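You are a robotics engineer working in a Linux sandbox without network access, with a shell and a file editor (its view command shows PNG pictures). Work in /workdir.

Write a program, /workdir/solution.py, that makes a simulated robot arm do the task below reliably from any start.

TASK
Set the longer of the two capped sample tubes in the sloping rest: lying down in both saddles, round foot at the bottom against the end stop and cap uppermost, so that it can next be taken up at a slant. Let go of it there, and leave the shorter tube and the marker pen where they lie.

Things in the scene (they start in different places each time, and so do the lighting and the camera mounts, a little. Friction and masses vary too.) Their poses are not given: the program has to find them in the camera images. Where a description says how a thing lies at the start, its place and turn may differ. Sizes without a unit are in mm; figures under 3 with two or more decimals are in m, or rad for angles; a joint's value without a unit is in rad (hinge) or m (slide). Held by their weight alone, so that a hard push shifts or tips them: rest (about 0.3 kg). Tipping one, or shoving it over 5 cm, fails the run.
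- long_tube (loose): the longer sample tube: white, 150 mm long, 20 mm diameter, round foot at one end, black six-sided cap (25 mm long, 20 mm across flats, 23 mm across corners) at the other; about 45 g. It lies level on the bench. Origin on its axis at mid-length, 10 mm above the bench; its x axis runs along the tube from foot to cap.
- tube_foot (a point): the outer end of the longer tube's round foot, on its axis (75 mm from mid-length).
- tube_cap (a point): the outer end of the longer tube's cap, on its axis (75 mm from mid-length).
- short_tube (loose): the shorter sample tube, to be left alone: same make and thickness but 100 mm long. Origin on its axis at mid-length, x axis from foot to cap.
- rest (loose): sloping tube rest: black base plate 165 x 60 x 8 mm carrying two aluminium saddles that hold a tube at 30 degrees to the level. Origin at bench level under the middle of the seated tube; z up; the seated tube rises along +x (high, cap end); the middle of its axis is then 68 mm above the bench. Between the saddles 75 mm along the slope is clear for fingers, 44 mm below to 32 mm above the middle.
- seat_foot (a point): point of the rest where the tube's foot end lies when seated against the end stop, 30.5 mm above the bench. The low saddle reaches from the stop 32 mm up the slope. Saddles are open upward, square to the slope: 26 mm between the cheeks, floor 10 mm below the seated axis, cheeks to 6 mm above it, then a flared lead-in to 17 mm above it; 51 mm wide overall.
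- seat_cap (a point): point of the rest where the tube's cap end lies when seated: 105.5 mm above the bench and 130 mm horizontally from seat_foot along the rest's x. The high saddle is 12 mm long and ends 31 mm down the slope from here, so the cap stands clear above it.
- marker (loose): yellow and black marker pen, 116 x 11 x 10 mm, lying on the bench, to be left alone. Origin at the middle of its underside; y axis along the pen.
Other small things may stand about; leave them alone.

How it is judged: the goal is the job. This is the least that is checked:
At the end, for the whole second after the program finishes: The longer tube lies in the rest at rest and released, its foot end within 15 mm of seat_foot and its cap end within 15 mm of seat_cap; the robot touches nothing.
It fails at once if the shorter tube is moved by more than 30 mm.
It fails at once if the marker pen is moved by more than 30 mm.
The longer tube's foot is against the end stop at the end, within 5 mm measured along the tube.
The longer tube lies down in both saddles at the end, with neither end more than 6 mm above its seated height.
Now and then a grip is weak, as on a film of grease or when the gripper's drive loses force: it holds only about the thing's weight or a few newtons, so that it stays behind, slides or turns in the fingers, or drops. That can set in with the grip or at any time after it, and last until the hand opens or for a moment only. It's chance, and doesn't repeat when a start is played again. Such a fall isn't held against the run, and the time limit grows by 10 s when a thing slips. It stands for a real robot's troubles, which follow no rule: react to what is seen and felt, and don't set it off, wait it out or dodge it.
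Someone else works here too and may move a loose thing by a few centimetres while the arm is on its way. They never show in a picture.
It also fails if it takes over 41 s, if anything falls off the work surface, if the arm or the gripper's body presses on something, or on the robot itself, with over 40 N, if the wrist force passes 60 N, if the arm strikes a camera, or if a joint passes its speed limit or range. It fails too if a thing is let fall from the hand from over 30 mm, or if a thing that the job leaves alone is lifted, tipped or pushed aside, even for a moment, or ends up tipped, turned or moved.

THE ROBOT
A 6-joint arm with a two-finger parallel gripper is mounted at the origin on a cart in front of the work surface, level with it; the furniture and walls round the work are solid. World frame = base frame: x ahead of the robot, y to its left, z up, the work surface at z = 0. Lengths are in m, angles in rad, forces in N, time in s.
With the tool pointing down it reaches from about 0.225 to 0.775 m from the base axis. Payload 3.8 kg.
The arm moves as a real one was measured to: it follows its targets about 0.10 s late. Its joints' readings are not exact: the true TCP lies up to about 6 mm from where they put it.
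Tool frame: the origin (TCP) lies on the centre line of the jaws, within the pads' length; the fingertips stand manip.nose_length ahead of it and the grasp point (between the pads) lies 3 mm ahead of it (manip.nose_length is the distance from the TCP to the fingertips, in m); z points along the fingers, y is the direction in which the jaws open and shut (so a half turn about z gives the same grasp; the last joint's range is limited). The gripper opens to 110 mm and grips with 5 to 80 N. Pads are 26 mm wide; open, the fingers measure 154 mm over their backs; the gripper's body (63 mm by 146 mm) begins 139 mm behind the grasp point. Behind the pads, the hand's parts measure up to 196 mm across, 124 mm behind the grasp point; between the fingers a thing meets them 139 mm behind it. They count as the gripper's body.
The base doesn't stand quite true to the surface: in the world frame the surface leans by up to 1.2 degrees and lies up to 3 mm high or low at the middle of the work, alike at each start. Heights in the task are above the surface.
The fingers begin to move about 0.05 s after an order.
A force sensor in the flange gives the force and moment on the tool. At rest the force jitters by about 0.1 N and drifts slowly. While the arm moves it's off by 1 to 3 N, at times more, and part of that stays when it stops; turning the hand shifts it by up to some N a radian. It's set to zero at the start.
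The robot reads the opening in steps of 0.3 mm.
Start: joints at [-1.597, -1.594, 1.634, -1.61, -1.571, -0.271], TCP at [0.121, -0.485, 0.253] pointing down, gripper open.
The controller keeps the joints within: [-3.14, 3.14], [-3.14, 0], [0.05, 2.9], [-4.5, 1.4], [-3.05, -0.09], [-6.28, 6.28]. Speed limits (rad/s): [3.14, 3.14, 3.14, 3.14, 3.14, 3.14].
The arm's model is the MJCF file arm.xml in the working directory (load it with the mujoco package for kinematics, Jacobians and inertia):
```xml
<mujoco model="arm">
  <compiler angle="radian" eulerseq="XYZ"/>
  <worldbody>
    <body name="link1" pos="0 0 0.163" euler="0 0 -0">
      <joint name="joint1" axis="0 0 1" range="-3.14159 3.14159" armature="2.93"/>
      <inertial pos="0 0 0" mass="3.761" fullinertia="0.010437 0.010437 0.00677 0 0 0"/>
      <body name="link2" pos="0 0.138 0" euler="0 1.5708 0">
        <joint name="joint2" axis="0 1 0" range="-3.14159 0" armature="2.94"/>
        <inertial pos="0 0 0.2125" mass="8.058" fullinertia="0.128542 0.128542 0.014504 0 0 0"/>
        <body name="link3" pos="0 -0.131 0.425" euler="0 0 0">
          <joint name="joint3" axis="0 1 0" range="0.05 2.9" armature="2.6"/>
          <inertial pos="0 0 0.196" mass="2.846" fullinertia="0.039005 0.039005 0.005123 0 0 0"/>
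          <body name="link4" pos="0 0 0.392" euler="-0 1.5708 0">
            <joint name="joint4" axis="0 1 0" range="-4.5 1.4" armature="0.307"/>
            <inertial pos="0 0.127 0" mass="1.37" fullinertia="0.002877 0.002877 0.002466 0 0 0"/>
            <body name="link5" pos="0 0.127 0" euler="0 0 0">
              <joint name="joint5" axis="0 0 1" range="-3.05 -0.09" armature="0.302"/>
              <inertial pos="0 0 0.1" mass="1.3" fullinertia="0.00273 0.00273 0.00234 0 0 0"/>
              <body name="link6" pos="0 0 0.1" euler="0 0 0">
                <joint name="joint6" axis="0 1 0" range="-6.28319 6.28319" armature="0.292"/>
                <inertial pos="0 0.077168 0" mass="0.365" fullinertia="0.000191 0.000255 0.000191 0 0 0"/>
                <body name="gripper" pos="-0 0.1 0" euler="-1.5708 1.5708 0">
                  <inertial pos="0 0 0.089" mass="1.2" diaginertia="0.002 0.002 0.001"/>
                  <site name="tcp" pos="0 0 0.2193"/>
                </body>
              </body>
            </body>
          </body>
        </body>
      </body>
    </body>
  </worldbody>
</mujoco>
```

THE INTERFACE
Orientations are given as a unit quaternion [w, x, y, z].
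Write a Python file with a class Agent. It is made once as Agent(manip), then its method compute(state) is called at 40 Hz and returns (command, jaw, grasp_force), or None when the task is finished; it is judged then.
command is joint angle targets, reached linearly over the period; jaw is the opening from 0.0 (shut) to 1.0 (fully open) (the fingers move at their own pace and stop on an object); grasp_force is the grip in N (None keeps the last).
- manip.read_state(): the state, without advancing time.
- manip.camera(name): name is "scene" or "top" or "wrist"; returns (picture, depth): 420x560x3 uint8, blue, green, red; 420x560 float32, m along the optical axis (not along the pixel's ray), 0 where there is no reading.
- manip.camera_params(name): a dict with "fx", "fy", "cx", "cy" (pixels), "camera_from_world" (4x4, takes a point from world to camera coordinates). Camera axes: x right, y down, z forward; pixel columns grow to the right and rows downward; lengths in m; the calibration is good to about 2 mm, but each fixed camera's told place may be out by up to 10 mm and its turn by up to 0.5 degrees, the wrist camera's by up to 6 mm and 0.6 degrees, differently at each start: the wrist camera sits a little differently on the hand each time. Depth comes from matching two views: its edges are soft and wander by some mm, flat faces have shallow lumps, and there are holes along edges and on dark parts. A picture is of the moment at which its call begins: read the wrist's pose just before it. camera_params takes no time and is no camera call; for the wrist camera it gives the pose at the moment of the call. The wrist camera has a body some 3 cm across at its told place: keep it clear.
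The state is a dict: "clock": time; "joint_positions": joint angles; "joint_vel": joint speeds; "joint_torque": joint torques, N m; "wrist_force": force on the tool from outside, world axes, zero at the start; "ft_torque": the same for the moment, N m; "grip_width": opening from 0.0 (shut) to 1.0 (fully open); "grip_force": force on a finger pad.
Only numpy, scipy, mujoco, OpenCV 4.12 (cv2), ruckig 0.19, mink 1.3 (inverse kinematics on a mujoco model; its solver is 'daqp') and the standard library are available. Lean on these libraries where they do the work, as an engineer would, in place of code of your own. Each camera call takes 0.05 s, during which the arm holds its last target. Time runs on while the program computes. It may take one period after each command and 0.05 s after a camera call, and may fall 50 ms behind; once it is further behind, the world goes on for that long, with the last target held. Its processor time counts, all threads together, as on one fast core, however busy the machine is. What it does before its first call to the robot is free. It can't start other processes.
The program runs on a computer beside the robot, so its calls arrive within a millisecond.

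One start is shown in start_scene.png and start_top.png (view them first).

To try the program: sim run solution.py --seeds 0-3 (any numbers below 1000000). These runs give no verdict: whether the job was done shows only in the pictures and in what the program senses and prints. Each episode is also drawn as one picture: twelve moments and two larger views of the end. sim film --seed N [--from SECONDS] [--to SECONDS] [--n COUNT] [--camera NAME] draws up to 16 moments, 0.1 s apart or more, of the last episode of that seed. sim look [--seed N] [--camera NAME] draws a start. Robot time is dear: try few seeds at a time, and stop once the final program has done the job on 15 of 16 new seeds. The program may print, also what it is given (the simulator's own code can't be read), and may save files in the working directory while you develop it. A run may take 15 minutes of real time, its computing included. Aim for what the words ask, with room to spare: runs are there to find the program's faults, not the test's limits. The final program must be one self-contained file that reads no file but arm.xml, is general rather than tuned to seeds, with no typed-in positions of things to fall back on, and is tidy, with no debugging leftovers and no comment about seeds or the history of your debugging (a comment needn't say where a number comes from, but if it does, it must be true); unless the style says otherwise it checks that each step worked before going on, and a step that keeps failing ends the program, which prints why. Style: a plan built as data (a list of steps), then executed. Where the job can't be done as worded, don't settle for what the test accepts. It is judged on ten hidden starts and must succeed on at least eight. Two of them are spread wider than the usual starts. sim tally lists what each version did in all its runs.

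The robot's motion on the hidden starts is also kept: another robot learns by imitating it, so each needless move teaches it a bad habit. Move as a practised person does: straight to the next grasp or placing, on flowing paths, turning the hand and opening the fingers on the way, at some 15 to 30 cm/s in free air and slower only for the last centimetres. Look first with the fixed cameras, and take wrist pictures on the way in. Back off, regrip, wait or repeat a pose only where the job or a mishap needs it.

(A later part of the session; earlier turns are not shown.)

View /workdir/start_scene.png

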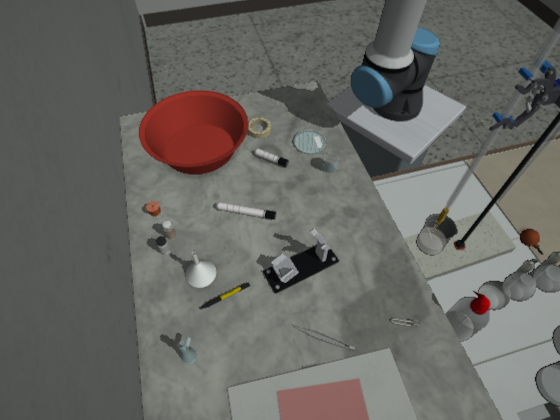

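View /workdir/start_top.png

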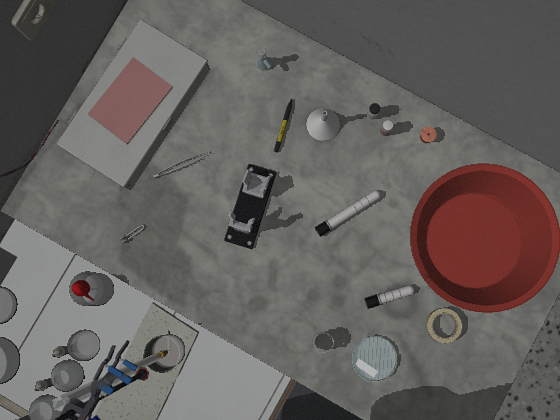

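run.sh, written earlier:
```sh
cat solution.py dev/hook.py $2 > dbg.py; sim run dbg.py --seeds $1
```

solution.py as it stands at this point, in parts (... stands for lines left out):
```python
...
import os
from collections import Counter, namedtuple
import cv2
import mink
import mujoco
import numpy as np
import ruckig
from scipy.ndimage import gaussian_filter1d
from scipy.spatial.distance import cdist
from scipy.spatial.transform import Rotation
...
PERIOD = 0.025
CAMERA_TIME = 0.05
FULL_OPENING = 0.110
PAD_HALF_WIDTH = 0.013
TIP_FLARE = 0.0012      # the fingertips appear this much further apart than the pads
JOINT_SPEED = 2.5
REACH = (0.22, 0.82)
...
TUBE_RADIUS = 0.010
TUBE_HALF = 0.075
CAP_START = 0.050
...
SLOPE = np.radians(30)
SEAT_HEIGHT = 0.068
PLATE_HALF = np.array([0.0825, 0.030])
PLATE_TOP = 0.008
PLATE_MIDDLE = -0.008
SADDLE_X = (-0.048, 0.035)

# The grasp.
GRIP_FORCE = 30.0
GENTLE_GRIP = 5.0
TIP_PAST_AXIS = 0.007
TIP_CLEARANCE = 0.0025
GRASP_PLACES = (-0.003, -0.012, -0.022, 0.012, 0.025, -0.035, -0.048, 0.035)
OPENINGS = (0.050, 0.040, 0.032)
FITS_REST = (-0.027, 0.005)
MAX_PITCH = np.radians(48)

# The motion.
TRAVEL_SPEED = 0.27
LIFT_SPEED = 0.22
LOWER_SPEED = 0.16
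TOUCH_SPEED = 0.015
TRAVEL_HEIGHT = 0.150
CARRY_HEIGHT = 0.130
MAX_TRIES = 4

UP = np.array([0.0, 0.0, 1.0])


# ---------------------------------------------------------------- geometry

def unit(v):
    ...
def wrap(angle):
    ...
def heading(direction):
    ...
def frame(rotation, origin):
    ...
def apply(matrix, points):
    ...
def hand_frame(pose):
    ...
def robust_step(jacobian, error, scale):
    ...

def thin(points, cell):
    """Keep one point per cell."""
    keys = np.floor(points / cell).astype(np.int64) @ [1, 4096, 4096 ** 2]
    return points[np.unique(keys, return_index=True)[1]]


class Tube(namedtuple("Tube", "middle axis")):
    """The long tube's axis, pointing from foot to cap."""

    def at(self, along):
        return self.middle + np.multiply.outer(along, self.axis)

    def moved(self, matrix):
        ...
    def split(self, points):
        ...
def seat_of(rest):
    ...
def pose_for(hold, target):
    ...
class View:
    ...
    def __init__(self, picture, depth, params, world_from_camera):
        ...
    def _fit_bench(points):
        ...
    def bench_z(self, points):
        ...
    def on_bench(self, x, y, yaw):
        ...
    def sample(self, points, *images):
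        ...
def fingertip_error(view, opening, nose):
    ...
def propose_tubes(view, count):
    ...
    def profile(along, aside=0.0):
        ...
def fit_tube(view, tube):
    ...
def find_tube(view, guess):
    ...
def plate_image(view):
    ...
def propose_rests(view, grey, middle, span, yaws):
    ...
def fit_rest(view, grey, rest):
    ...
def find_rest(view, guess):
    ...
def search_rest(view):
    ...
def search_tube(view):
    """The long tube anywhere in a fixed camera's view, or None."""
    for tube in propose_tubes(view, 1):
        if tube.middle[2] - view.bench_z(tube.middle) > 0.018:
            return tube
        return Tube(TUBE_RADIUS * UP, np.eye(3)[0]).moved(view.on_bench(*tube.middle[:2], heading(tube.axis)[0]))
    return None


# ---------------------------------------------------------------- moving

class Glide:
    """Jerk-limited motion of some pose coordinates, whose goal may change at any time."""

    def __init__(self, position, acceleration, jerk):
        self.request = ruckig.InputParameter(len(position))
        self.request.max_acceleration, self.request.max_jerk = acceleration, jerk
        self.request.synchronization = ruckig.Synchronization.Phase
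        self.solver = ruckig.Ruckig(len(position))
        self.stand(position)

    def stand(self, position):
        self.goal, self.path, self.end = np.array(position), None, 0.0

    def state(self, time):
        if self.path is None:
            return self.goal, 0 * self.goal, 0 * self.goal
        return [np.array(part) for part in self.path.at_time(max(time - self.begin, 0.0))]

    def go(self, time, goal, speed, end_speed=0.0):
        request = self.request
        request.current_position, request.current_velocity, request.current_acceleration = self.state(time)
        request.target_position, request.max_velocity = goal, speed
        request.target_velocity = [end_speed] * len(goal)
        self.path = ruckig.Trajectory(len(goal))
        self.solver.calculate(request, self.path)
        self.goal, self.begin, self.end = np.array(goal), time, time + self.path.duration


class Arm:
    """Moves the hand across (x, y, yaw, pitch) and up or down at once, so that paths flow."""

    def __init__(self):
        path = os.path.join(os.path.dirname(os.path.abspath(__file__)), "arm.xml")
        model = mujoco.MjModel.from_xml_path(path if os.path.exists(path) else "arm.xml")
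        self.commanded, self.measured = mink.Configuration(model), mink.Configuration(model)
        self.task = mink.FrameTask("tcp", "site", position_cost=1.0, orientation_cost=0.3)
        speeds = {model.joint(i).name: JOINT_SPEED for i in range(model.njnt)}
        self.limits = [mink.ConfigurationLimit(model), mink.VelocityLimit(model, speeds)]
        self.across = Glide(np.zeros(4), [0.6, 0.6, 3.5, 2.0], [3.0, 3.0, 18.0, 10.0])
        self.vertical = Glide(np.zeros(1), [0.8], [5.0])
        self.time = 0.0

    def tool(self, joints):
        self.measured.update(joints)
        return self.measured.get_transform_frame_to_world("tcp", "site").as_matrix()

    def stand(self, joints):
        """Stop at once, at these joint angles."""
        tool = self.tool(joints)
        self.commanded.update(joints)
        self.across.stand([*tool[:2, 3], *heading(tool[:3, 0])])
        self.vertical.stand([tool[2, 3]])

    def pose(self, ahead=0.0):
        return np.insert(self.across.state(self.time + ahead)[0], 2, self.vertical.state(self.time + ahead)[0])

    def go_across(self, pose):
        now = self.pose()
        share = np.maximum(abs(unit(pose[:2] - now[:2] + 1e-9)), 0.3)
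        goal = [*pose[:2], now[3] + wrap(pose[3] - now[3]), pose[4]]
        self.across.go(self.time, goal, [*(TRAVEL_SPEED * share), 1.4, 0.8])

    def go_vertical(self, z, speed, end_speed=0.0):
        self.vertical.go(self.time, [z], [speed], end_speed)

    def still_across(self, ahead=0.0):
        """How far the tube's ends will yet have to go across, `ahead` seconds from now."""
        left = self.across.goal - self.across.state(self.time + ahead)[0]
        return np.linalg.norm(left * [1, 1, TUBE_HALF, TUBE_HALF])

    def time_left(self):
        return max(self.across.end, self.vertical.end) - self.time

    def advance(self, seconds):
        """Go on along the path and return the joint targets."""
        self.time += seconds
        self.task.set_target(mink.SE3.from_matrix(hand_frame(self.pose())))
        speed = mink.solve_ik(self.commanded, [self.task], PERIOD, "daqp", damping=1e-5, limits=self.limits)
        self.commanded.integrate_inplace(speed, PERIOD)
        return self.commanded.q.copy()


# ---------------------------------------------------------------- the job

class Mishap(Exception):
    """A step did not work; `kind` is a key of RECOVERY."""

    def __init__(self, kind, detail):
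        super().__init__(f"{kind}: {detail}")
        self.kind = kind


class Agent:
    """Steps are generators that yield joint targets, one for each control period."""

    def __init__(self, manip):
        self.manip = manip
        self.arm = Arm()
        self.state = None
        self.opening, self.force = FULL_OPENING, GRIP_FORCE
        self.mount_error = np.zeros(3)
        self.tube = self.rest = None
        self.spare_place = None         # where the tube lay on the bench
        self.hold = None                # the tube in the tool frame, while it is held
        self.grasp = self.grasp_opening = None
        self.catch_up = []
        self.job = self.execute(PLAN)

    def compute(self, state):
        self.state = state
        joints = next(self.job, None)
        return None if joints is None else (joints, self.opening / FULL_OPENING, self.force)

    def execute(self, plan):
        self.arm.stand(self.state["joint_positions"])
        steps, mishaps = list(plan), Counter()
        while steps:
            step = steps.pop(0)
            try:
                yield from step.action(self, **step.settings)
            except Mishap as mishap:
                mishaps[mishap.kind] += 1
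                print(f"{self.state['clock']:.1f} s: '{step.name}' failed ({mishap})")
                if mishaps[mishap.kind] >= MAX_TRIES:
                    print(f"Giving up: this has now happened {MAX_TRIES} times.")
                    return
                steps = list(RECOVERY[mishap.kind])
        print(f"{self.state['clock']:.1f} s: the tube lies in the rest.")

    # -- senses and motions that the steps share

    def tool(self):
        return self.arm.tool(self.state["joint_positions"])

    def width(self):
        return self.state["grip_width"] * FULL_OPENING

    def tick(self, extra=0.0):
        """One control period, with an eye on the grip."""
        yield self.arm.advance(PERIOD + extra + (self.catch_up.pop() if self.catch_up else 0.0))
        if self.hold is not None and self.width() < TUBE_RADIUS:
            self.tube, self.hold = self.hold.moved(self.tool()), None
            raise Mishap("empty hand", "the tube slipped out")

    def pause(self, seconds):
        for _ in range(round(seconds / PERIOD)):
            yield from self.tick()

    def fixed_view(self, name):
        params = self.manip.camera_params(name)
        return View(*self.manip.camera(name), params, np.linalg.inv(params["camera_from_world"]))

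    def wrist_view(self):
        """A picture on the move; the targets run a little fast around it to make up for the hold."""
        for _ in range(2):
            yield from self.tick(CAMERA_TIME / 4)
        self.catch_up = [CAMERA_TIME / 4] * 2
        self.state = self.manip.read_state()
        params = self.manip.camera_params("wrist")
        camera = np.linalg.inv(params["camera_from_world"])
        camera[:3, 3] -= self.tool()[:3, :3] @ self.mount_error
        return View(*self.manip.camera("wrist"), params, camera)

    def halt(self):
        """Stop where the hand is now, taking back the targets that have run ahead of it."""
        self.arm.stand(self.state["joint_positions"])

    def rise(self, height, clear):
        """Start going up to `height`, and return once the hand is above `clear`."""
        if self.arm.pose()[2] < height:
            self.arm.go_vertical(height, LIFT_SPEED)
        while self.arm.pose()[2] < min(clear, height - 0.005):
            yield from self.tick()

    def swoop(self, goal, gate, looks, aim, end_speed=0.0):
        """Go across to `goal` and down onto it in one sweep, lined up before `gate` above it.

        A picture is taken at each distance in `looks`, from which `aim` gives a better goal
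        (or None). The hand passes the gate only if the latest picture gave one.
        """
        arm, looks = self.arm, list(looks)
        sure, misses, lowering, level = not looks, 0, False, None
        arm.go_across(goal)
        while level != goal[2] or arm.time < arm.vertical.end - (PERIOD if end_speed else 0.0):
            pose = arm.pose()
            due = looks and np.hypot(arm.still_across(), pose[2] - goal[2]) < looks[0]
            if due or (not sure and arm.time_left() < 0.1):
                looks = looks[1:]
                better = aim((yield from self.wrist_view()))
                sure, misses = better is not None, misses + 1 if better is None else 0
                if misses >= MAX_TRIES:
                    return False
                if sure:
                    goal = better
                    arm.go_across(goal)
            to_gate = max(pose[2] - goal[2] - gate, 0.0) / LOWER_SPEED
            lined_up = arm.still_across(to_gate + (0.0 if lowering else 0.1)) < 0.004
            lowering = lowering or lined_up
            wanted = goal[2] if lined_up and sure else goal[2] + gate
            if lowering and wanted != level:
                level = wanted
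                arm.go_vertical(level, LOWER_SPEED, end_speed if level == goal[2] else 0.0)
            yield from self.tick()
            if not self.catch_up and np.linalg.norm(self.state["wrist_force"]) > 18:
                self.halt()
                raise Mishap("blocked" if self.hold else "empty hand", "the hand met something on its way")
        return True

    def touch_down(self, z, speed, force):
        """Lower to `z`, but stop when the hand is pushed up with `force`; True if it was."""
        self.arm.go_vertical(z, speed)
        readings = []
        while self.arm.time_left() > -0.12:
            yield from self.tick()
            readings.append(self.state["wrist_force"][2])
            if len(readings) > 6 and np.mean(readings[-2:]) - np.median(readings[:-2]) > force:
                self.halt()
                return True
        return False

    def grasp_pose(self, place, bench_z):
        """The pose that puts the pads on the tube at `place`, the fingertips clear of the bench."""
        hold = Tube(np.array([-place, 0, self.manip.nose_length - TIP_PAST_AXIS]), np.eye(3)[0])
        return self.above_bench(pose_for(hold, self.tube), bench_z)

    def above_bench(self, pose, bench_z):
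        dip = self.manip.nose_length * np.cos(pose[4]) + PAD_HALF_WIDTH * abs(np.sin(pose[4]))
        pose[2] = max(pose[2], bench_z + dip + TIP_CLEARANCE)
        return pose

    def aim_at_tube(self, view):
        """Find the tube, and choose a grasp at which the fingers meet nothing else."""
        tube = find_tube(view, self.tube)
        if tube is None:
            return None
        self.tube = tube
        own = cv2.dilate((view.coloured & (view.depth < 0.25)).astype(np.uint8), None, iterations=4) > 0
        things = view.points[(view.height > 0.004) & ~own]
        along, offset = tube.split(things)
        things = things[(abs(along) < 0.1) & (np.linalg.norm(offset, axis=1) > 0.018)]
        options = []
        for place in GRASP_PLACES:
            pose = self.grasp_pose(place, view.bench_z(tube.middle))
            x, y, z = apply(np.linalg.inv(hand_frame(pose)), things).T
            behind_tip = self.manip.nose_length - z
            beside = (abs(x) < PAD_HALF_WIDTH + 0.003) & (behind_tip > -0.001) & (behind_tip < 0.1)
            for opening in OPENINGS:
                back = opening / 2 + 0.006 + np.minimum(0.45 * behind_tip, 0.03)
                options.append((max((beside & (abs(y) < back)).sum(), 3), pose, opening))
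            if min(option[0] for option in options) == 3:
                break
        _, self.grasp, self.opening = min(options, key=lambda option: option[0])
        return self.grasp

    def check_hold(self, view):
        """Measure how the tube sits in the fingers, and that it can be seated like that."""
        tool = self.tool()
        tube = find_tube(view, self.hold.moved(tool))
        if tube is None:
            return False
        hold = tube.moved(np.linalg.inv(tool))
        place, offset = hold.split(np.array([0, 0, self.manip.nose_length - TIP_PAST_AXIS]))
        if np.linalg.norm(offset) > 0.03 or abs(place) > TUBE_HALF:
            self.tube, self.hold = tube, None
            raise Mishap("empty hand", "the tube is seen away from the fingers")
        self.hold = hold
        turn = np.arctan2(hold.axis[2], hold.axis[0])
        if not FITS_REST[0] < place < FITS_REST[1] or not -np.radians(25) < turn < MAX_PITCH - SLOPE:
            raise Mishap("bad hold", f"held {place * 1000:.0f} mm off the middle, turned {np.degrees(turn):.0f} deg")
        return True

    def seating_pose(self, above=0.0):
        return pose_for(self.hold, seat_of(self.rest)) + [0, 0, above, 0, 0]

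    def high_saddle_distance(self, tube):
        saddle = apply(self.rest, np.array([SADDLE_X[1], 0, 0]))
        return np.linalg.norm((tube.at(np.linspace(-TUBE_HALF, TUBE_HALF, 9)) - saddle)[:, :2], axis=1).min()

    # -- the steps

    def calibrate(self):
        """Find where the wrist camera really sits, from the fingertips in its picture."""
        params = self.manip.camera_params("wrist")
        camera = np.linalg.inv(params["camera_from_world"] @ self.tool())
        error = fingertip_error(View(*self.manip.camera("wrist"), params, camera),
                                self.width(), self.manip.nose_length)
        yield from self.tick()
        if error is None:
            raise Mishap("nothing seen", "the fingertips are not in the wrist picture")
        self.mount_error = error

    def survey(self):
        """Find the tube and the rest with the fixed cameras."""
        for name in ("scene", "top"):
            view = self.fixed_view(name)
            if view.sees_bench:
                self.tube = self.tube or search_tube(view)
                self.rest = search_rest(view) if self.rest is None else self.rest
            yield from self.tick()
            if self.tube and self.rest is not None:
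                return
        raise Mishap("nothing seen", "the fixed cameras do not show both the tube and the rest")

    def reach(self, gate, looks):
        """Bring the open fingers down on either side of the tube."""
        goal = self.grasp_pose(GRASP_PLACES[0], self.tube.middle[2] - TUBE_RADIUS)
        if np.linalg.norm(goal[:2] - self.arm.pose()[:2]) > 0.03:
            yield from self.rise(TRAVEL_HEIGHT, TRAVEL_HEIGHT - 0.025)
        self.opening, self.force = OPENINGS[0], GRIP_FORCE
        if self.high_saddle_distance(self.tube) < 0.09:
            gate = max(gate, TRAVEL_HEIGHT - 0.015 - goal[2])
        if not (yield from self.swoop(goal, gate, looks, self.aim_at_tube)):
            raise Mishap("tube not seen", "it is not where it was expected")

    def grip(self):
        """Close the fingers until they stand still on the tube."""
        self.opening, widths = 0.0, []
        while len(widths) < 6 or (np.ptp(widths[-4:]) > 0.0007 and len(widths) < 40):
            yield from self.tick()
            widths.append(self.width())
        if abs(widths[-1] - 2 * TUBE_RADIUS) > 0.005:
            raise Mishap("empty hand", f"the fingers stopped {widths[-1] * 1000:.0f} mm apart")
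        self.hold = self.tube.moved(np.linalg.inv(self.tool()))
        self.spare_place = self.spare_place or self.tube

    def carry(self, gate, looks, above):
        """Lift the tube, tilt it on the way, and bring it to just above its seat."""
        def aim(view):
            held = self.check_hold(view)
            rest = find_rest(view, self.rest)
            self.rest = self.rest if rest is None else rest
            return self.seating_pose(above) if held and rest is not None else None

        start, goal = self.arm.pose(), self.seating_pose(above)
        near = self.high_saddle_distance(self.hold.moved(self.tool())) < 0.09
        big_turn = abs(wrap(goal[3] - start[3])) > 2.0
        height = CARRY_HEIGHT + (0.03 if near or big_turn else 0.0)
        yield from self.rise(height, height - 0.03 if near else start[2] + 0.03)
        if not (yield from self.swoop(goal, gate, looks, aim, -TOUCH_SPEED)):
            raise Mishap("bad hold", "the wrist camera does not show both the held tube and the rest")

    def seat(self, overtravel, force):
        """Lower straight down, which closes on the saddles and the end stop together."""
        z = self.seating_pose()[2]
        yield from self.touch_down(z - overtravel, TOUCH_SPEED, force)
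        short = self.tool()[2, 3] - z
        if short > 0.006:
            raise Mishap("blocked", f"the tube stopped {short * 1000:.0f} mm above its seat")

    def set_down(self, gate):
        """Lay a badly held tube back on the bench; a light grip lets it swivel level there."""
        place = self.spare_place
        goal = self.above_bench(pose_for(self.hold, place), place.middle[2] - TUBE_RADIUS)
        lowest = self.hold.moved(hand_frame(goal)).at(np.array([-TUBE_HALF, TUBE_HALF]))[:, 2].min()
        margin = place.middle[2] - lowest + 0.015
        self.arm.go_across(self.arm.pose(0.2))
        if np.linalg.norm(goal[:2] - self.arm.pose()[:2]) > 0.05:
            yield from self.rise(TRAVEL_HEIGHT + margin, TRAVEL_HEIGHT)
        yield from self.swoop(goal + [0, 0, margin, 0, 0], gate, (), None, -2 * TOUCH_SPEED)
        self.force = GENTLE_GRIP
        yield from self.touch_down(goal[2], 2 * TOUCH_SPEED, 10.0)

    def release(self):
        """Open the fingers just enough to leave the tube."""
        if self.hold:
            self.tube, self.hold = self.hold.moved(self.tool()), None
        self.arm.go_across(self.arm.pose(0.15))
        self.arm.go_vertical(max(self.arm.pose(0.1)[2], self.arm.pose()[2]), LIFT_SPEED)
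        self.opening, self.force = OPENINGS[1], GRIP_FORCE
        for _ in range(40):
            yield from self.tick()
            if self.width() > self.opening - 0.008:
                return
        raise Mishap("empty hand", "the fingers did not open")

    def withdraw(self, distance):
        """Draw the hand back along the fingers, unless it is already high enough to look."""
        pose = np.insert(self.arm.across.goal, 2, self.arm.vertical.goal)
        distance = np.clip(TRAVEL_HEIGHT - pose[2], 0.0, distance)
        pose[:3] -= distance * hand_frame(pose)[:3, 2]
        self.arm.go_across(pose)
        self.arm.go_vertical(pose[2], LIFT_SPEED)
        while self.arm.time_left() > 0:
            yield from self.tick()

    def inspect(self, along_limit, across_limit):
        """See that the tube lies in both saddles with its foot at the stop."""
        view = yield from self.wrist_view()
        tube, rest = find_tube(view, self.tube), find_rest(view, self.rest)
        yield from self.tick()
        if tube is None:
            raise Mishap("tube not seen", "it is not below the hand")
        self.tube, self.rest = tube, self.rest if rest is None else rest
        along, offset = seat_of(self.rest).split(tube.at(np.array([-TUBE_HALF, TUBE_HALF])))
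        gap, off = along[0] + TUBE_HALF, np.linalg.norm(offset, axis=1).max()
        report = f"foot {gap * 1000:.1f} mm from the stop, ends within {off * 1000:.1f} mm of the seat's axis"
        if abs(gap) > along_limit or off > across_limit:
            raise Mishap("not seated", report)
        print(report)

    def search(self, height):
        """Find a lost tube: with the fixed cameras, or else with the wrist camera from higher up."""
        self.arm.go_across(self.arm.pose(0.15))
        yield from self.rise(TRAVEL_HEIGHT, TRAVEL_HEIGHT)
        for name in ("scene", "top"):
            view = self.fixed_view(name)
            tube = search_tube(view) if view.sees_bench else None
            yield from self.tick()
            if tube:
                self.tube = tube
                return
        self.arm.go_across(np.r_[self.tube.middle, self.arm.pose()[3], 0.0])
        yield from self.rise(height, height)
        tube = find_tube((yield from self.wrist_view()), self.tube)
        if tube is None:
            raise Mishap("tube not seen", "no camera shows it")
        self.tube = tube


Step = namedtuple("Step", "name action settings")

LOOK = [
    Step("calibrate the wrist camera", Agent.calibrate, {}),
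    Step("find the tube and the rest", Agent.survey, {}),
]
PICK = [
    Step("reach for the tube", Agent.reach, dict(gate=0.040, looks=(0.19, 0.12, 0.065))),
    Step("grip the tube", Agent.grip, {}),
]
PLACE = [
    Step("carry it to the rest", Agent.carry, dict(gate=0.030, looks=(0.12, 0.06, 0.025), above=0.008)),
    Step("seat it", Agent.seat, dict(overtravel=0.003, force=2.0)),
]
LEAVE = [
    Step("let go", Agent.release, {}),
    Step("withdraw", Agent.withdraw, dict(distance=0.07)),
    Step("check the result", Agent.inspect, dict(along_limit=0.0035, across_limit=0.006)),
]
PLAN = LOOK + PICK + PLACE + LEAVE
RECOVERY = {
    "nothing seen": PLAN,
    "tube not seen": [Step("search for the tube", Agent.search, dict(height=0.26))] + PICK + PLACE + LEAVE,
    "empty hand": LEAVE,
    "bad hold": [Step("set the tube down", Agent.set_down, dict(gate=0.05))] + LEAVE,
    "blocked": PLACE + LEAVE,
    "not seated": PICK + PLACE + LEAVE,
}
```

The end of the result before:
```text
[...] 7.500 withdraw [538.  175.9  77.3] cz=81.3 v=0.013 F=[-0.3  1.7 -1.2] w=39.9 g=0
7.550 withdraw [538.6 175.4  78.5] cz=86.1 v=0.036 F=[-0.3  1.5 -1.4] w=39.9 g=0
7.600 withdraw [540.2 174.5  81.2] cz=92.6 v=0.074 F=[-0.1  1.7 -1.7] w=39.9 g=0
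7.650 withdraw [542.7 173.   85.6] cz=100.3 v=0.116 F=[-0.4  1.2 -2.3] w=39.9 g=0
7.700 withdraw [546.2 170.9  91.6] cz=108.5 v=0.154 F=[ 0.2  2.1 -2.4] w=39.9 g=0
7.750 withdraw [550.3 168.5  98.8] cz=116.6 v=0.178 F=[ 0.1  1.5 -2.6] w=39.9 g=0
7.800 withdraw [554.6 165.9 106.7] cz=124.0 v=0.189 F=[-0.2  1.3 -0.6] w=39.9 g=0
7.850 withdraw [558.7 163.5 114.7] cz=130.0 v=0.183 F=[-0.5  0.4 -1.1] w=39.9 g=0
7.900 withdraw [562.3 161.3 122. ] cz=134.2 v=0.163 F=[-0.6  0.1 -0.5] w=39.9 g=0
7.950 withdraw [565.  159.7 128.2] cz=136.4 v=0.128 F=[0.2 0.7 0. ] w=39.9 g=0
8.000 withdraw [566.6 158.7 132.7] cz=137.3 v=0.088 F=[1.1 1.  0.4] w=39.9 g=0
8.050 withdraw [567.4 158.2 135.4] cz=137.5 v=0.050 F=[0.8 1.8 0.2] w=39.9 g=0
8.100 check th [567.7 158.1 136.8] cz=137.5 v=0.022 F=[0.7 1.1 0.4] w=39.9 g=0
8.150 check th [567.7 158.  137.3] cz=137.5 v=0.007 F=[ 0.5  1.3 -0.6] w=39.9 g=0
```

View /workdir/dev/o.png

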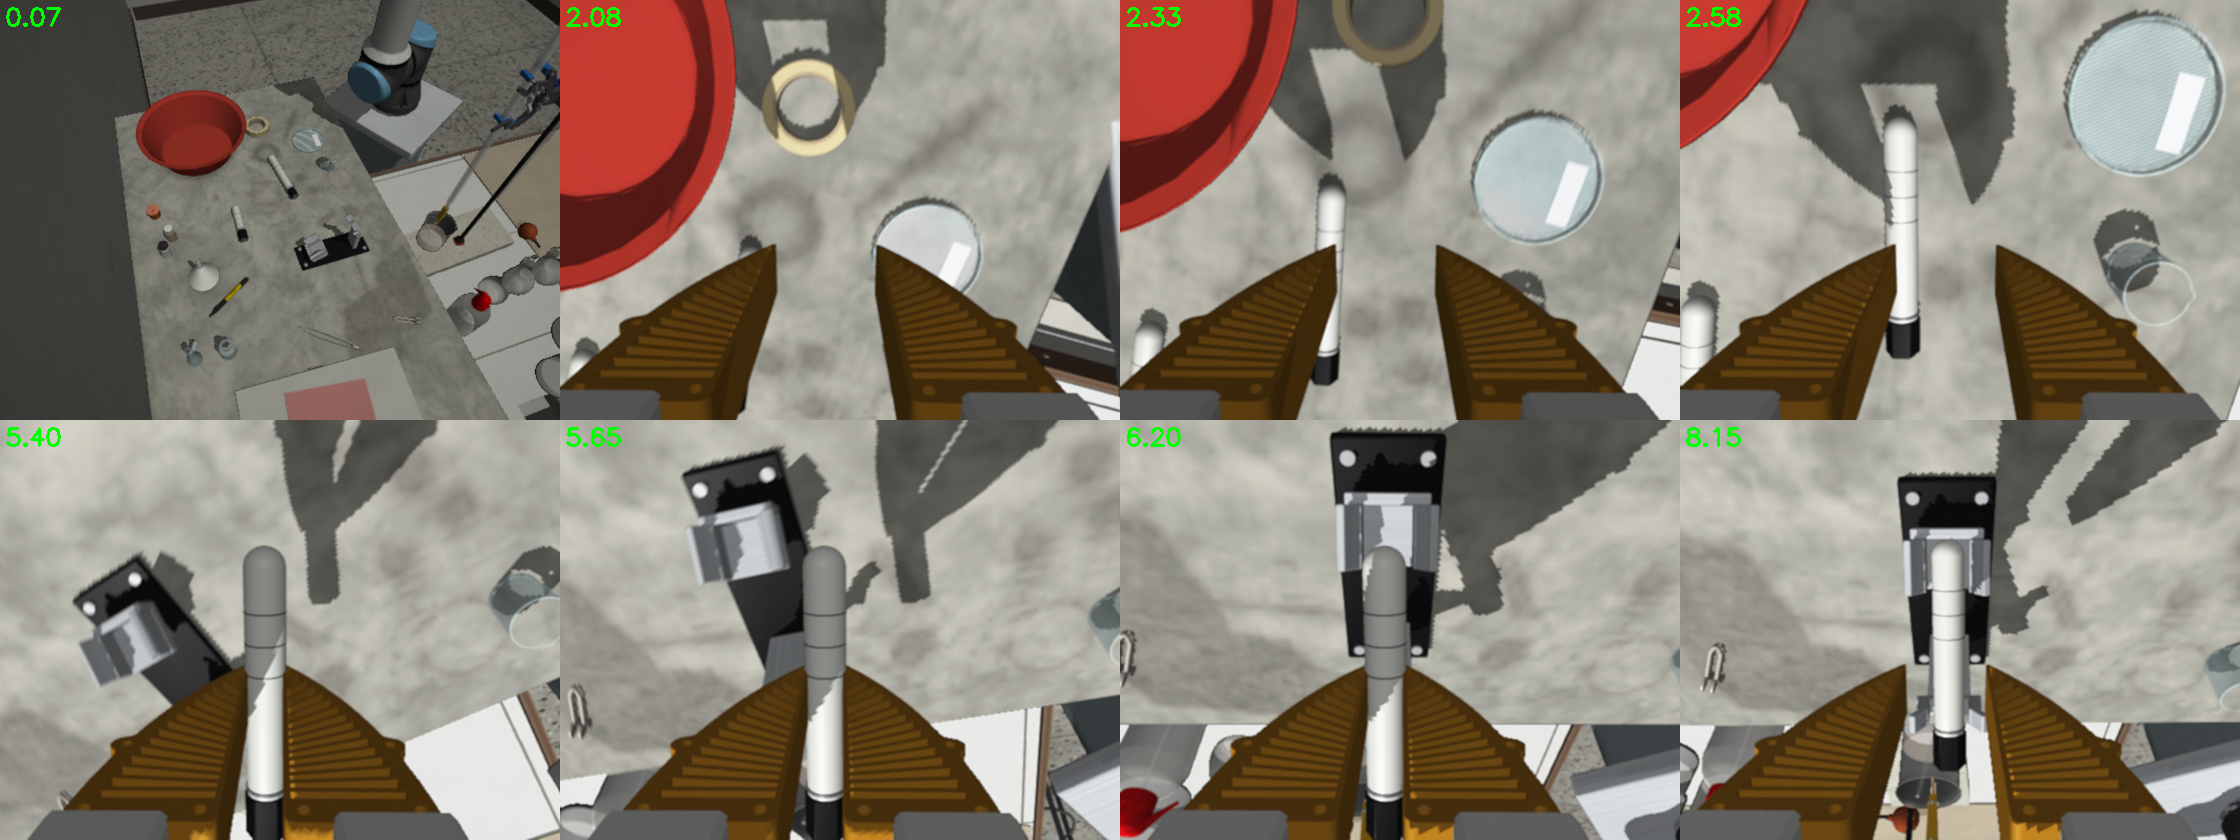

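```bash
cd /workdir; python - <<'E'
s=open('solution.py').read()
a=s.index('    def swoop('); b=s.index('    def touch_down(')
s=s[:a]+'''    def swoop(self, goal, gate, looks=(), aim=None, end_speed=0.0):
        """Go across to `goal` and down onto it in one sweep; False if it could not be seen.

        The gate is a point `gate` above the goal. A picture is taken at each distance from it
        in `looks`, from which `aim` gives a better goal or None. The hand passes the gate only
        when it is lined up and the latest picture gave a goal.
        """
        arm = self.arm
        sure, misses, level, committed = not looks, 0, None, False
        arm.go_across(goal)
        while not committed or arm.time < arm.vertical.end - PERIOD:
            above_gate = max(arm.pose()[2] - goal[2] - gate, 0.0)
            distance = np.hypot(arm.still_across(), above_gate)
            if (looks and distance < looks[0]) or (not sure and arm.time_left() < 0.1):
                looks = [look for look in looks if look < distance - 0.02 or look == looks[-1] < distance]
                better = aim((yield from self.wrist_view()), not looks)
                sure, misses = better is not None, misses + 1 if better is None else 0
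                if misses >= MAX_MISSES:
                    return False
                if sure:
                    goal = better
                    arm.go_across(goal)
                continue
            spare = 0.0 if level is not None else min(LINE_UP_MARGIN, above_gate)
            lined_up = arm.still_across((above_gate - spare) / LOWER_SPEED + 0.1 * (level is None)) < 0.004
            committed = lined_up and sure
            wanted = goal[2] if committed else goal[2] + gate
            if lined_up if level is None else abs(wanted - level) > (0.002 if end_speed else 0.0007):
                level = wanted
                arm.go_vertical(level, LOWER_SPEED, end_speed if committed else 0.0)
            yield from self.tick()
            if not self.catch_up and np.linalg.norm(self.state["wrist_force"]) > 18:
                self.halt()
                raise Mishap("blocked" if self.hold else "empty hand", "the hand met something on its way")
        return True

'''+s[b:]
s=s.replace("MAX_TRIES = 4","LINE_UP_MARGIN = 0.040  # height in hand for late corrections\nMAX_MISSES = 5\nMAX_TRIES = 4")
s=s.replace("TOUCH_SPEED = 0.015","TOUCH_SPEED = 0.012")
s=s.replace("OPENINGS = (0.050","LOOK_OPENING = 0.085    # wide enough not to hide a tube that has been moved\nOPENINGS = (0.050")
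s=s.replace('''    def aim_at_tube(self, view):
        """Find the tube, and choose a grasp at which the fingers meet nothing else."""
        tube = find_tube(view, self.tube)
        if tube is None:
            return None
''','''    def aim_at_tube(self, view, last):
        """Find the tube, and choose a grasp at which the fingers meet nothing else."""
        tube = find_tube(view, self.tube)
        if tube is None:
            return None
''')
s=s.replace('''        _, self.grasp, self.opening = min(options, key=lambda option: option[0])
        return self.grasp
''','''        _, pose, opening = min(options, key=lambda option: option[0])
        self.opening = opening if last else LOOK_OPENING
        return pose
''')
s=s.replace("        self.grasp = self.grasp_opening = None\n","")
s=s.replace("self.opening, self.force = OPENINGS[0], GRIP_FORCE","self.opening = LOOK_OPENING")
s=s.replace("def aim(view):","def aim(view, _last):")
s=s.replace("gate, (), None, -2 * TOUCH_SPEED)","gate, end_speed=-2 * TOUCH_SPEED)")
s=s.replace("if abs(widths[-1] - 2 * TUBE_RADIUS) > 0.005:","if not 0.013 < widths[-1] < 0.025:")
s=s.replace("looks=(0.19, 0.12, 0.065)","looks=(0.15, 0.08, 0.025)").replace("gate=0.040, looks","gate=0.035, looks")
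s=s.replace("gate=0.030, looks=(0.12, 0.06, 0.025), above=0.008","gate=0.030, looks=(0.15, 0.06, 0.006), above=0.005")
a=s.index('        for name in ("scene", "top"):\n            view = self.fixed_view(name)\n            if view.sees_bench:'); b=s.index('    def reach(')
s=s[:a]+'''        tubes, rests = [], []
        for name in ("scene", "top"):
            view = self.fixed_view(name)
            if view.sees_bench:
                tubes.append(search_tube(view))
                rests.append(search_rest(view))
        yield from self.tick()
        tubes, rests = ([thing for thing in things if thing is not None] for things in (tubes, rests))
        if not tubes or not rests:
            raise Mishap("nothing seen", "the fixed cameras do not show both the tube and the rest")
        self.tube = Tube(consensus([tube.middle for tube in tubes]), tubes[0].axis)
        self.rest = frame(rests[0][:3, :3], consensus([rest[:3, 3] for rest in rests]))

'''+s[b:]
s=s.replace('''class Tube(named''','''def consensus(points):
    """The mean of the points that agree with the first."""
    return np.mean([point for point in points if np.linalg.norm(point - points[0]) < 0.045], 0)


class Tube(named''')
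open('solution.py','w').write(s)
E
sh dev/run.sh 0-5
```

```text
seed 0: ran (9.37 s)
  peaks (forces smoothed over 0.04 s; joint_speed as a share of its limit): {'wrist_N': 5.43, 'joint_speed': 0.43}
  printed:
      t=2.17 z=184 tube [469.3 -81.1   4.8] [51.2  1.4] 
      t=2.48 z=136 tube [468.3 -81.    4.1] [51.4  1.5] 
      t=2.80 z=84 tube [467.8 -81.2   3.8] [51.2  1.5] 
      t=5.17 z=160 tube [535.  102.  145.6] [123.4  18. ] hold [ 2.5  0.2 16. ] [-0.5 -0. ]
            rest [587.2 218.6   1.6] [169.3  -0.7]
      t=5.60 z=160 tube [563.9 180.7 146.7] [156.8  24.7] hold [ 2.5  0.1 16. ] [-0.5 -0.1]
            rest [585.6 218.3   0.2] [170.   -0.5]
      t=6.17 z=126 tube [584.8 216.8 113.5] [170.8  29.5] hold [ 2.5  0.2 16.1] [-0.5 -0.1]
            rest [584.8 219.   -0.3] [169.2  -0.4]
      t=8.00 z=141 tube [584.2 218.1  67.6] [170.3  29.6] 
            rest [584.7 219.4  -0.1] [169.2  -0.4]
    foot -0.3 mm from the stop, ends within 0.6 mm of the seat's axis
    8.1 s: the tube lies in the rest.
    log 36136 mount [ 3.6 -2.7 -1.8]
seed 1: ran (24.05 s)
  peaks (forces smoothed over 0.04 s; joint_speed as a share of its limit): {'wrist_N': 6.93, 'joint_speed': 0.4}
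  printed:
      t=2.65 z=176 tube [594.4 -29.5   7.3] [95.3  1.5] 
      t=2.88 z=140 tube [593.3 -29.1   6.6] [96.4  0.8] 
      t=3.23 z=84 tube [592.6 -29.7   6.1] [96.2  1.2] 
      t=5.22 z=130 tube [562.3  30.1 115.5] [115.7  10.5] hold [ 2.5 -0.2 14.9] [-0.5  0.1]
            rest None
      t=5.58 z=130 tube [532.7 116.  116.9] [140.4  21.3] hold [ 2.5 -0.3 14.9] [-0.5  0.1]
            rest [528.5 148.4  -1.5] [154.6  -0.1]
      t=6.42 z=121 tube [527.8 147.3 109.5] [155.3  29.9] hold [ 2.5 -0.1 14.9] [-0.5  0.1]
            rest [508.4 158.4  -1.9] [154.5  -0.1]
      t=9.07 z=138 tube [508.3 157.   65.9] [154.4  29.8] 
            rest [522.9 151.6  -1.7] [154.5  -0.1]
    9.2 s: 'check the result' failed (not seated: foot 13.2 mm from the stop, ends within 8.2 mm of the seat's axis)
      t=9.20 z=138 tube [508.5 157.4  65.9] [154.3  30. ] 
      t=9.60 z=150 tube [508.3 157.1  65.8] [155.1  29.9] 
      t=11.20 z=124 tube [508.6 156.7 112.6] [155.2  29.9] hold [ 2.5 -0.2 14.9] [-0.2 -0. ]
            rest [508.1 158.4  -1.9] [154.6  -0.1]
      t=11.85 z=120 tube [507.5 157.1 108.7] [155.6  29.8] hold [ 2.5 -0.2 14.9] [-0.4 -0. ]
            rest [508.1 158.3  -2. ] [154.6  -0.1]
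      t=13.60 z=138 tube [508.5 157.2  65.9] [154.5  29.9] 
            rest [522.  152.   -1.7] [154.5  -0.1]
    13.7 s: 'check the result' failed (not seated: foot 12.3 mm from the stop, ends within 7.6 mm of the seat's axis)
      t=13.72 z=139 tube [508.5 157.3  65.9] [154.6  30.1] 
      t=14.12 z=150 tube [508.4 157.2  65.8] [155.2  30. ] 
      t=15.72 z=124 tube [508.7 156.8 112.5] [155.6  29.9] hold [ 2.5 -0.2 14.9] [-0.3  0.1]
            rest [508.2 158.3  -1.9] [154.6  -0.1]
      t=16.38 z=120 tube [507.6 156.9 108.7] [155.5  29.8] hold [ 2.5 -0.3 15. ] [-0.5  0.3]
            rest [508.  158.3  -2. ] [154.5  -0.1]
      t=18.12 z=138 tube [508.4 157.   65.9] [154.6  29.9] 
            rest [523.  151.5  -1.7] [154.5  -0.1]
    18.2 s: 'check the result' failed (not seated: foot 13.3 mm from the stop, ends within 8.1 mm of the seat's axis)
      t=18.25 z=138 tube [508.5 157.4  65.9] [154.3  30.1] 
      t=18.65 z=150 tube [508.4 157.3  65.7] [154.9  29.9] 
      t=20.25 z=124 tube [508.7 156.9 112.6] [155.5  29.9] hold [ 2.5 -0.2 14.8] [-0.5 -0. ]
            rest [508.2 158.3  -1.9] [154.6  -0.1]
      t=20.90 z=120 tube [507.5 156.9 108.8] [155.2  29.8] hold [ 2.5 -0.3 14.9] [-0.4  0.1]
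            rest [508.  158.3  -2. ] [154.6  -0.1]
      t=22.68 z=138 tube [508.6 157.1  65.8] [154.6  29.9] 
            rest [522.6 151.7  -1.7] [154.5  -0.1]
    22.8 s: 'check the result' failed (not seated: foot 12.7 mm from the stop, ends within 7.9 mm of the seat's axis)
    Giving up: this has now happened 4 times.
    log 29129 mount [ 2.9  2.9 -1.2]
seed 2: ran (9.25 s)
  peaks (forces smoothed over 0.04 s; joint_speed as a share of its limit): {'wrist_N': 6.39, 'joint_speed': 0.41}; upsets: ['long_tube was moved 19 mm at 2.2 s']
  printed:
      t=2.27 z=176 tube [472.4 -59.1   2.8] [65.9  1.1] 
      t=2.55 z=132 tube [470.8 -58.9   2.8] [66.2  1.4] 
      t=2.90 z=76 tube [470.6 -59.9   2.9] [65.8  1.5] 
      t=5.20 z=130 tube [498.4  51.9 116.4] [103.4  14.1] hold [ 3.  -0.3 14.7] [-0.1  0.1]
            rest [531.9 184.   -2.3] [149.    0.2]
      t=5.55 z=130 tube [512.9 130.6 117.6] [131.1  22.4] hold [ 3.  -0.3 14.8] [0.1 0.1]
            rest [530.2 181.9  -2.8] [150.   0.]
      t=6.10 z=118 tube [529.2 181.5 107.2] [150.7  30. ] hold [ 3.  -0.4 14.8] [-0.3  0.1]
            rest [529.9 181.4  -2.7] [148.9  -0.1]
      t=7.88 z=137 tube [529.  181.   65.4] [149.   29.9] 
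            rest [529.6 181.7  -2.6] [148.9  -0.1]
    foot 0.1 mm from the stop, ends within 0.5 mm of the seat's axis
    8.0 s: the tube lies in the rest.
    log 45981 mount [ 4.6 -2.2  0.6]
seed 3: ran (9.27 s)
  peaks (forces smoothed over 0.04 s; joint_speed as a share of its limit): {'wrist_N': 8.35, 'joint_speed': 0.43}; upsets: ['long_tube was moved 25 mm at 2.1 s']
  printed:
      t=2.52 z=180 tube [521.4   7.6   5.1] [95.1  0.9] 
      t=2.83 z=132 tube [520.8   7.6   4.5] [94.6  0.9] 
      t=3.12 z=83 tube [520.3   7.    4.4] [94.8  1.1] 
      t=4.88 z=130 tube [504.5  73.7 115.8] [114.6  10. ] hold [ 2.5  0.1 14.7] [-0.4  0. ]
            rest None
      t=5.20 z=130 tube [482.6 158.3 117.2] [139.3  21.5] hold [ 2.5  0.2 14.8] [-0.4  0. ]
            rest None
      t=5.72 z=119 tube [467.7 213.9 107.2] [155.7  29.3] hold [ 2.   0.3 14.7] [-0.  0.]
            rest None
      t=5.85 z=112 tube [467.5 213.9 100.5] [155.9  29.3] hold [ 2.   0.2 14.7] [-0.1  0.1]
            rest [470.4 217.9  -2.9] [153.7  -0.1]
      t=7.90 z=137 tube [469.2 217.6  65.4] [154.2  29.9] 
            rest [469.8 218.5  -2.9] [153.9  -0. ]
    foot 0.2 mm from the stop, ends within 0.8 mm of the seat's axis
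    8.0 s: the tube lies in the rest.
    log 01692 mount [ 0.2 -1.2 -2.9]
seed 4: ran (10.0 s)
  peaks (forces smoothed over 0.04 s; joint_speed as a share of its limit): {'wrist_N': 6.1, 'joint_speed': 0.45}
  printed:
      t=2.38 z=180 tube [490.3 -22.9   3.5] [67.   1.2] 
      t=2.67 z=132 tube [489.3 -23.    2.9] [67.1  1.4] 
      t=3.00 z=80 tube [488.9 -24.    3. ] [67.3  1.6] 
      t=4.88 z=130 tube [486.6  65.2 116.3] [99.3 12.9] hold [ 2.5 -0.1 14.6] [-0.5 -0.1]
            rest None
      t=5.28 z=130 tube [482.5 148.6 117.4] [131.1  22.1] hold [ 2.5 -0.  14.6] [-0.3 -0.1]
            rest [487.  201.4  -3. ] [149.9   0. ]
      t=5.90 z=118 tube [485.8 200.5 106.9] [151.1  29.9] hold [ 2.5 -0.2 14.7] [-0.5 -0.1]
            rest None
      t=6.62 z=109 tube [486.4 199.9  97.8] [150.8  30. ] hold [ 2.5 -0.1 14.6] [-0.3 -0. ]
            rest [486.9 202.   -3.2] [149.    0.1]
      t=8.62 z=137 tube [486.  201.5  65.1] [149.6  30. ] 
            rest [486.8 202.2  -3.2] [149.    0.1]
    foot 0.5 mm from the stop, ends within 0.6 mm of the seat's axis
    8.7 s: the tube lies in the rest.
    log 10815 mount [-1.1 -1.2  4.1]
seed 5: stopped at 33.67 s: the program stopped with an error, or used up its computing time (33.67 s)
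  peaks (forces smoothed over 0.04 s; joint_speed as a share of its limit): {'wrist_N': 4.51, 'joint_speed': 0.36}
  printed:
    Traceback (most recent call last):
      File "/workdir/dbg.py", line 896, in compute
        pickle.dump((s.pics,s.log),open(f'/workdir/dev/log_{k}.pkl','wb'))
        ~~~~~~~~~~~^^^^^^^^^^^^^^^^^^^^^^^^^^^^^^^^^^^^^^^^^^^^^^^^^^^^^^^
    OSError: [Errno 27] File too large
      t=2.40 z=180 tube [538.  -53.3   4.7] [81.  1.] 
      t=2.67 z=136 tube [537.6 -52.8   4.4] [81.4  1.3] 
      t=3.00 z=83 tube [536.9 -53.2   4.3] [81.5  1.1] 
      t=5.03 z=130 tube [539.   87.9 116.4] [119.2  15.1] hold [ 2.5 -0.  14.7] [-0.1 -0.1]
            rest None
      t=5.35 z=130 tube [538.6 174.2 117.7] [142.8  23.7] hold [ 3.  -0.2 14.8] [-0.3 -0.1]
            rest [539.4 231.5  -1.2] [157.7  -0.2]
      t=5.80 z=121 tube [539.  232.2 109.5] [157.8  29.1] hold [ 2.5 -0.1 14.8] [-0.3 -0.1]
            rest None
      t=6.55 z=111 tube [539.4 230.5  99.9] [158.2  29.8] hold [ 2.5 -0.2 14.7] [-0.2 -0.1]
            rest None
      t=6.65 z=113 tube [539.3 230.4 101.5] [158.4  29.8] hold [ 2.5 -0.2 14.7] [-0.4 -0.1]
            rest None
      t=6.75 z=113 tube [539.3 230.6 101.6] [158.   29.7] hold [ 2.5 -0.  14.8] [-0.1 -0. ]
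            rest None
      t=6.85 z=113 tube [539.1 230.4 101.5] [158.3  29.8] hold [ 2.5 -0.3 14.8] [-0.3 -0.1]
            rest None
    6.8 s: 'carry it to the rest' failed (bad hold: the wrist camera does not show both the held tube and the rest)
      t=11.45 z=89 tube [537.2 -52.7   4.5] [81.1  1.3] 
            rest None
    11.5 s: 'check the result' failed (not seated: foot -61.3 mm from the stop, ends within 336.8 mm of the seat's axis)
      t=11.57 z=89 tube [537.3 -52.7   4.5] [80.8  1.2] 
      t=11.90 z=80 tube [537.1 -52.7   4.3] [81.   1.3] 
      t=13.93 z=130 tube [539.3  88.5 116.1] [119.3  15.2] hold [ 2.5 -0.2 15.1] [-0.2  0.2]
            rest None
      t=14.25 z=130 tube [538.6 174.4 117.1] [140.4  22.4] hold [ 2.5 -0.1 15. ] [-0.1  0.1]
            rest [539.4 231.5  -1.1] [157.8  -0.2]
      t=14.72 z=121 tube [538.9 230.3 109.2] [158.5  29.7] hold [ 2.5 -0.2 15.1] [-0.4  0.1]
            rest None
      t=15.47 z=112 tube [538.9 230.5 100.1] [158.6  29.8] hold [ 2.5 -0.2 15. ] [-0.3  0. ]
            rest None
      t=15.57 z=113 tube [538.8 230.4 101.7] [158.9  29.8] hold [ 2.5 -0.3 15.1] [-0.6  0.1]
            rest None
      t=15.68 z=114 tube [538.8 230.5 101.8] [158.4  29.9] hold [ 2.5 -0.1 15.1] [-0.1 -0. ]
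            rest None
      t=15.78 z=114 tube [538.8 230.6 101.8] [158.5  29.8] hold [ 2.5 -0.1 15. ] [-0.2  0.1]
            rest None
    15.8 s: 'carry it to the rest' failed (bad hold: the wrist camera does not show both the held tube and the rest)
      t=20.38 z=89 tube [536.9 -52.7   4.5] [81.1  1.3] 
            rest None
    20.4 s: 'check the result' failed (not seated: foot -60.4 mm from the stop, ends within 337.0 mm of the seat's axis)
      t=20.50 z=89 tube [537.1 -52.7   4.6] [81.   1.3] 
      t=20.82 z=80 tube [536.7 -52.6   4.3] [81.4  1.4] 
      t=22.85 z=130 tube [539.   88.5 116.1] [119.1  15.2] hold [ 2.5 -0.1 15. ] [0.2 0.1]
            rest None
      t=23.18 z=130 tube [539.3 174.3 117.3] [142.7  23.9] hold [ 2.5 -0.1 15.1] [-0.   0.1]
            rest [539.4 231.5  -1.2] [157.7  -0.2]
      t=23.65 z=121 tube [538.9 230.3 109.3] [158.3  29.7] hold [ 2.5 -0.1 15.1] [-0.2  0. ]
            rest None
      t=24.40 z=112 tube [538.5 230.7 100.3] [158.2  29.7] hold [ 3.  -0.2 15.1] [-0.   0.2]
            rest None
      t=24.50 z=113 tube [538.8 230.6 101.6] [158.3  29.7] hold [ 2.5 -0.1 15.1] [-0.1  0.1]
            rest None
      t=24.60 z=114 tube [538.7 230.5 101.7] [158.3  29.7] hold [ 2.5 -0.2 15.1] [-0.1  0.2]
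            rest None
      t=24.70 z=114 tube [538.7 230.5 101.8] [158.3  29.7] hold [ 2.5 -0.2 15.1] [-0.1  0.2]
            rest None
    24.7 s: 'carry it to the rest' failed (bad hold: the wrist camera does not show both the held tube and the rest)
      t=29.30 z=89 tube [537.1 -52.7   4.5] [81.1  1.3] 
            rest None
    29.4 s: 'check the result' failed (not seated: foot -61.3 mm from the stop, ends within 336.7 mm of the seat's axis)
      t=29.43 z=89 tube [537.2 -52.7   4.5] [81.2  1.1] 
      t=29.75 z=80 tube [537.  -52.7   4.3] [81.2  1.3] 
      t=31.77 z=130 tube [539.2  88.4 116.2] [119.5  15.2] hold [ 2.5 -0.2 15. ] [-0.3  0.1]
            rest None
      t=32.10 z=130 tube [538.6 174.3 117.2] [140.9  22.4] hold [ 2.5 -0.2 15. ] [-0.5  0.1]
            rest [539.4 231.5  -1.1] [157.7  -0.2]
      t=32.58 z=121 tube [538.5 230.2 109.3] [158.   29.3] hold [ 2.5 -0.1 15. ] [-0.1  0.1]
            rest None
      t=33.33 z=112 tube [538.9 230.5 100.2] [158.1  29.7] hold [ 2.5 -0.2 15. ] [-0.3  0.1]
            rest None
      t=33.42 z=113 tube [538.9 230.6 101.7] [157.8  29.8] hold [ 2.5 -0.1 15. ] [-0.   0.1]
            rest None
      t=33.52 z=114 tube [538.8 230.5 101.8] [158.1  29.8] hold [ 2.5 -0.2 15. ] [-0.3  0.1]
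            rest None
      t=33.62 z=114 tube [538.7 230.5 101.8] [158.1  29.9] hold [ 2.5 -0.3 15. ] [-0.3 -0. ]
            rest None
    33.6 s: 'carry it to the rest' failed (bad hold: the wrist camera does not show both the held tube and the rest)
    Giving up: this has now happened 4 times.
    log 43622 mount [-4.4 -2.5  2.2]
seed 0 drawn, picture: /workdir/pics/film_16_0.png
seed 1 drawn, picture: /workdir/pics/film_16_1.png
seed 2 drawn, picture: /workdir/pics/film_16_2.png
seed 3 drawn, picture: /workdir/pics/film_16_3.png
seed 4 drawn, picture: /workdir/pics/film_16_4.png
seed 5 drawn, picture: /workdir/pics/film_16_5.png
6 run
```

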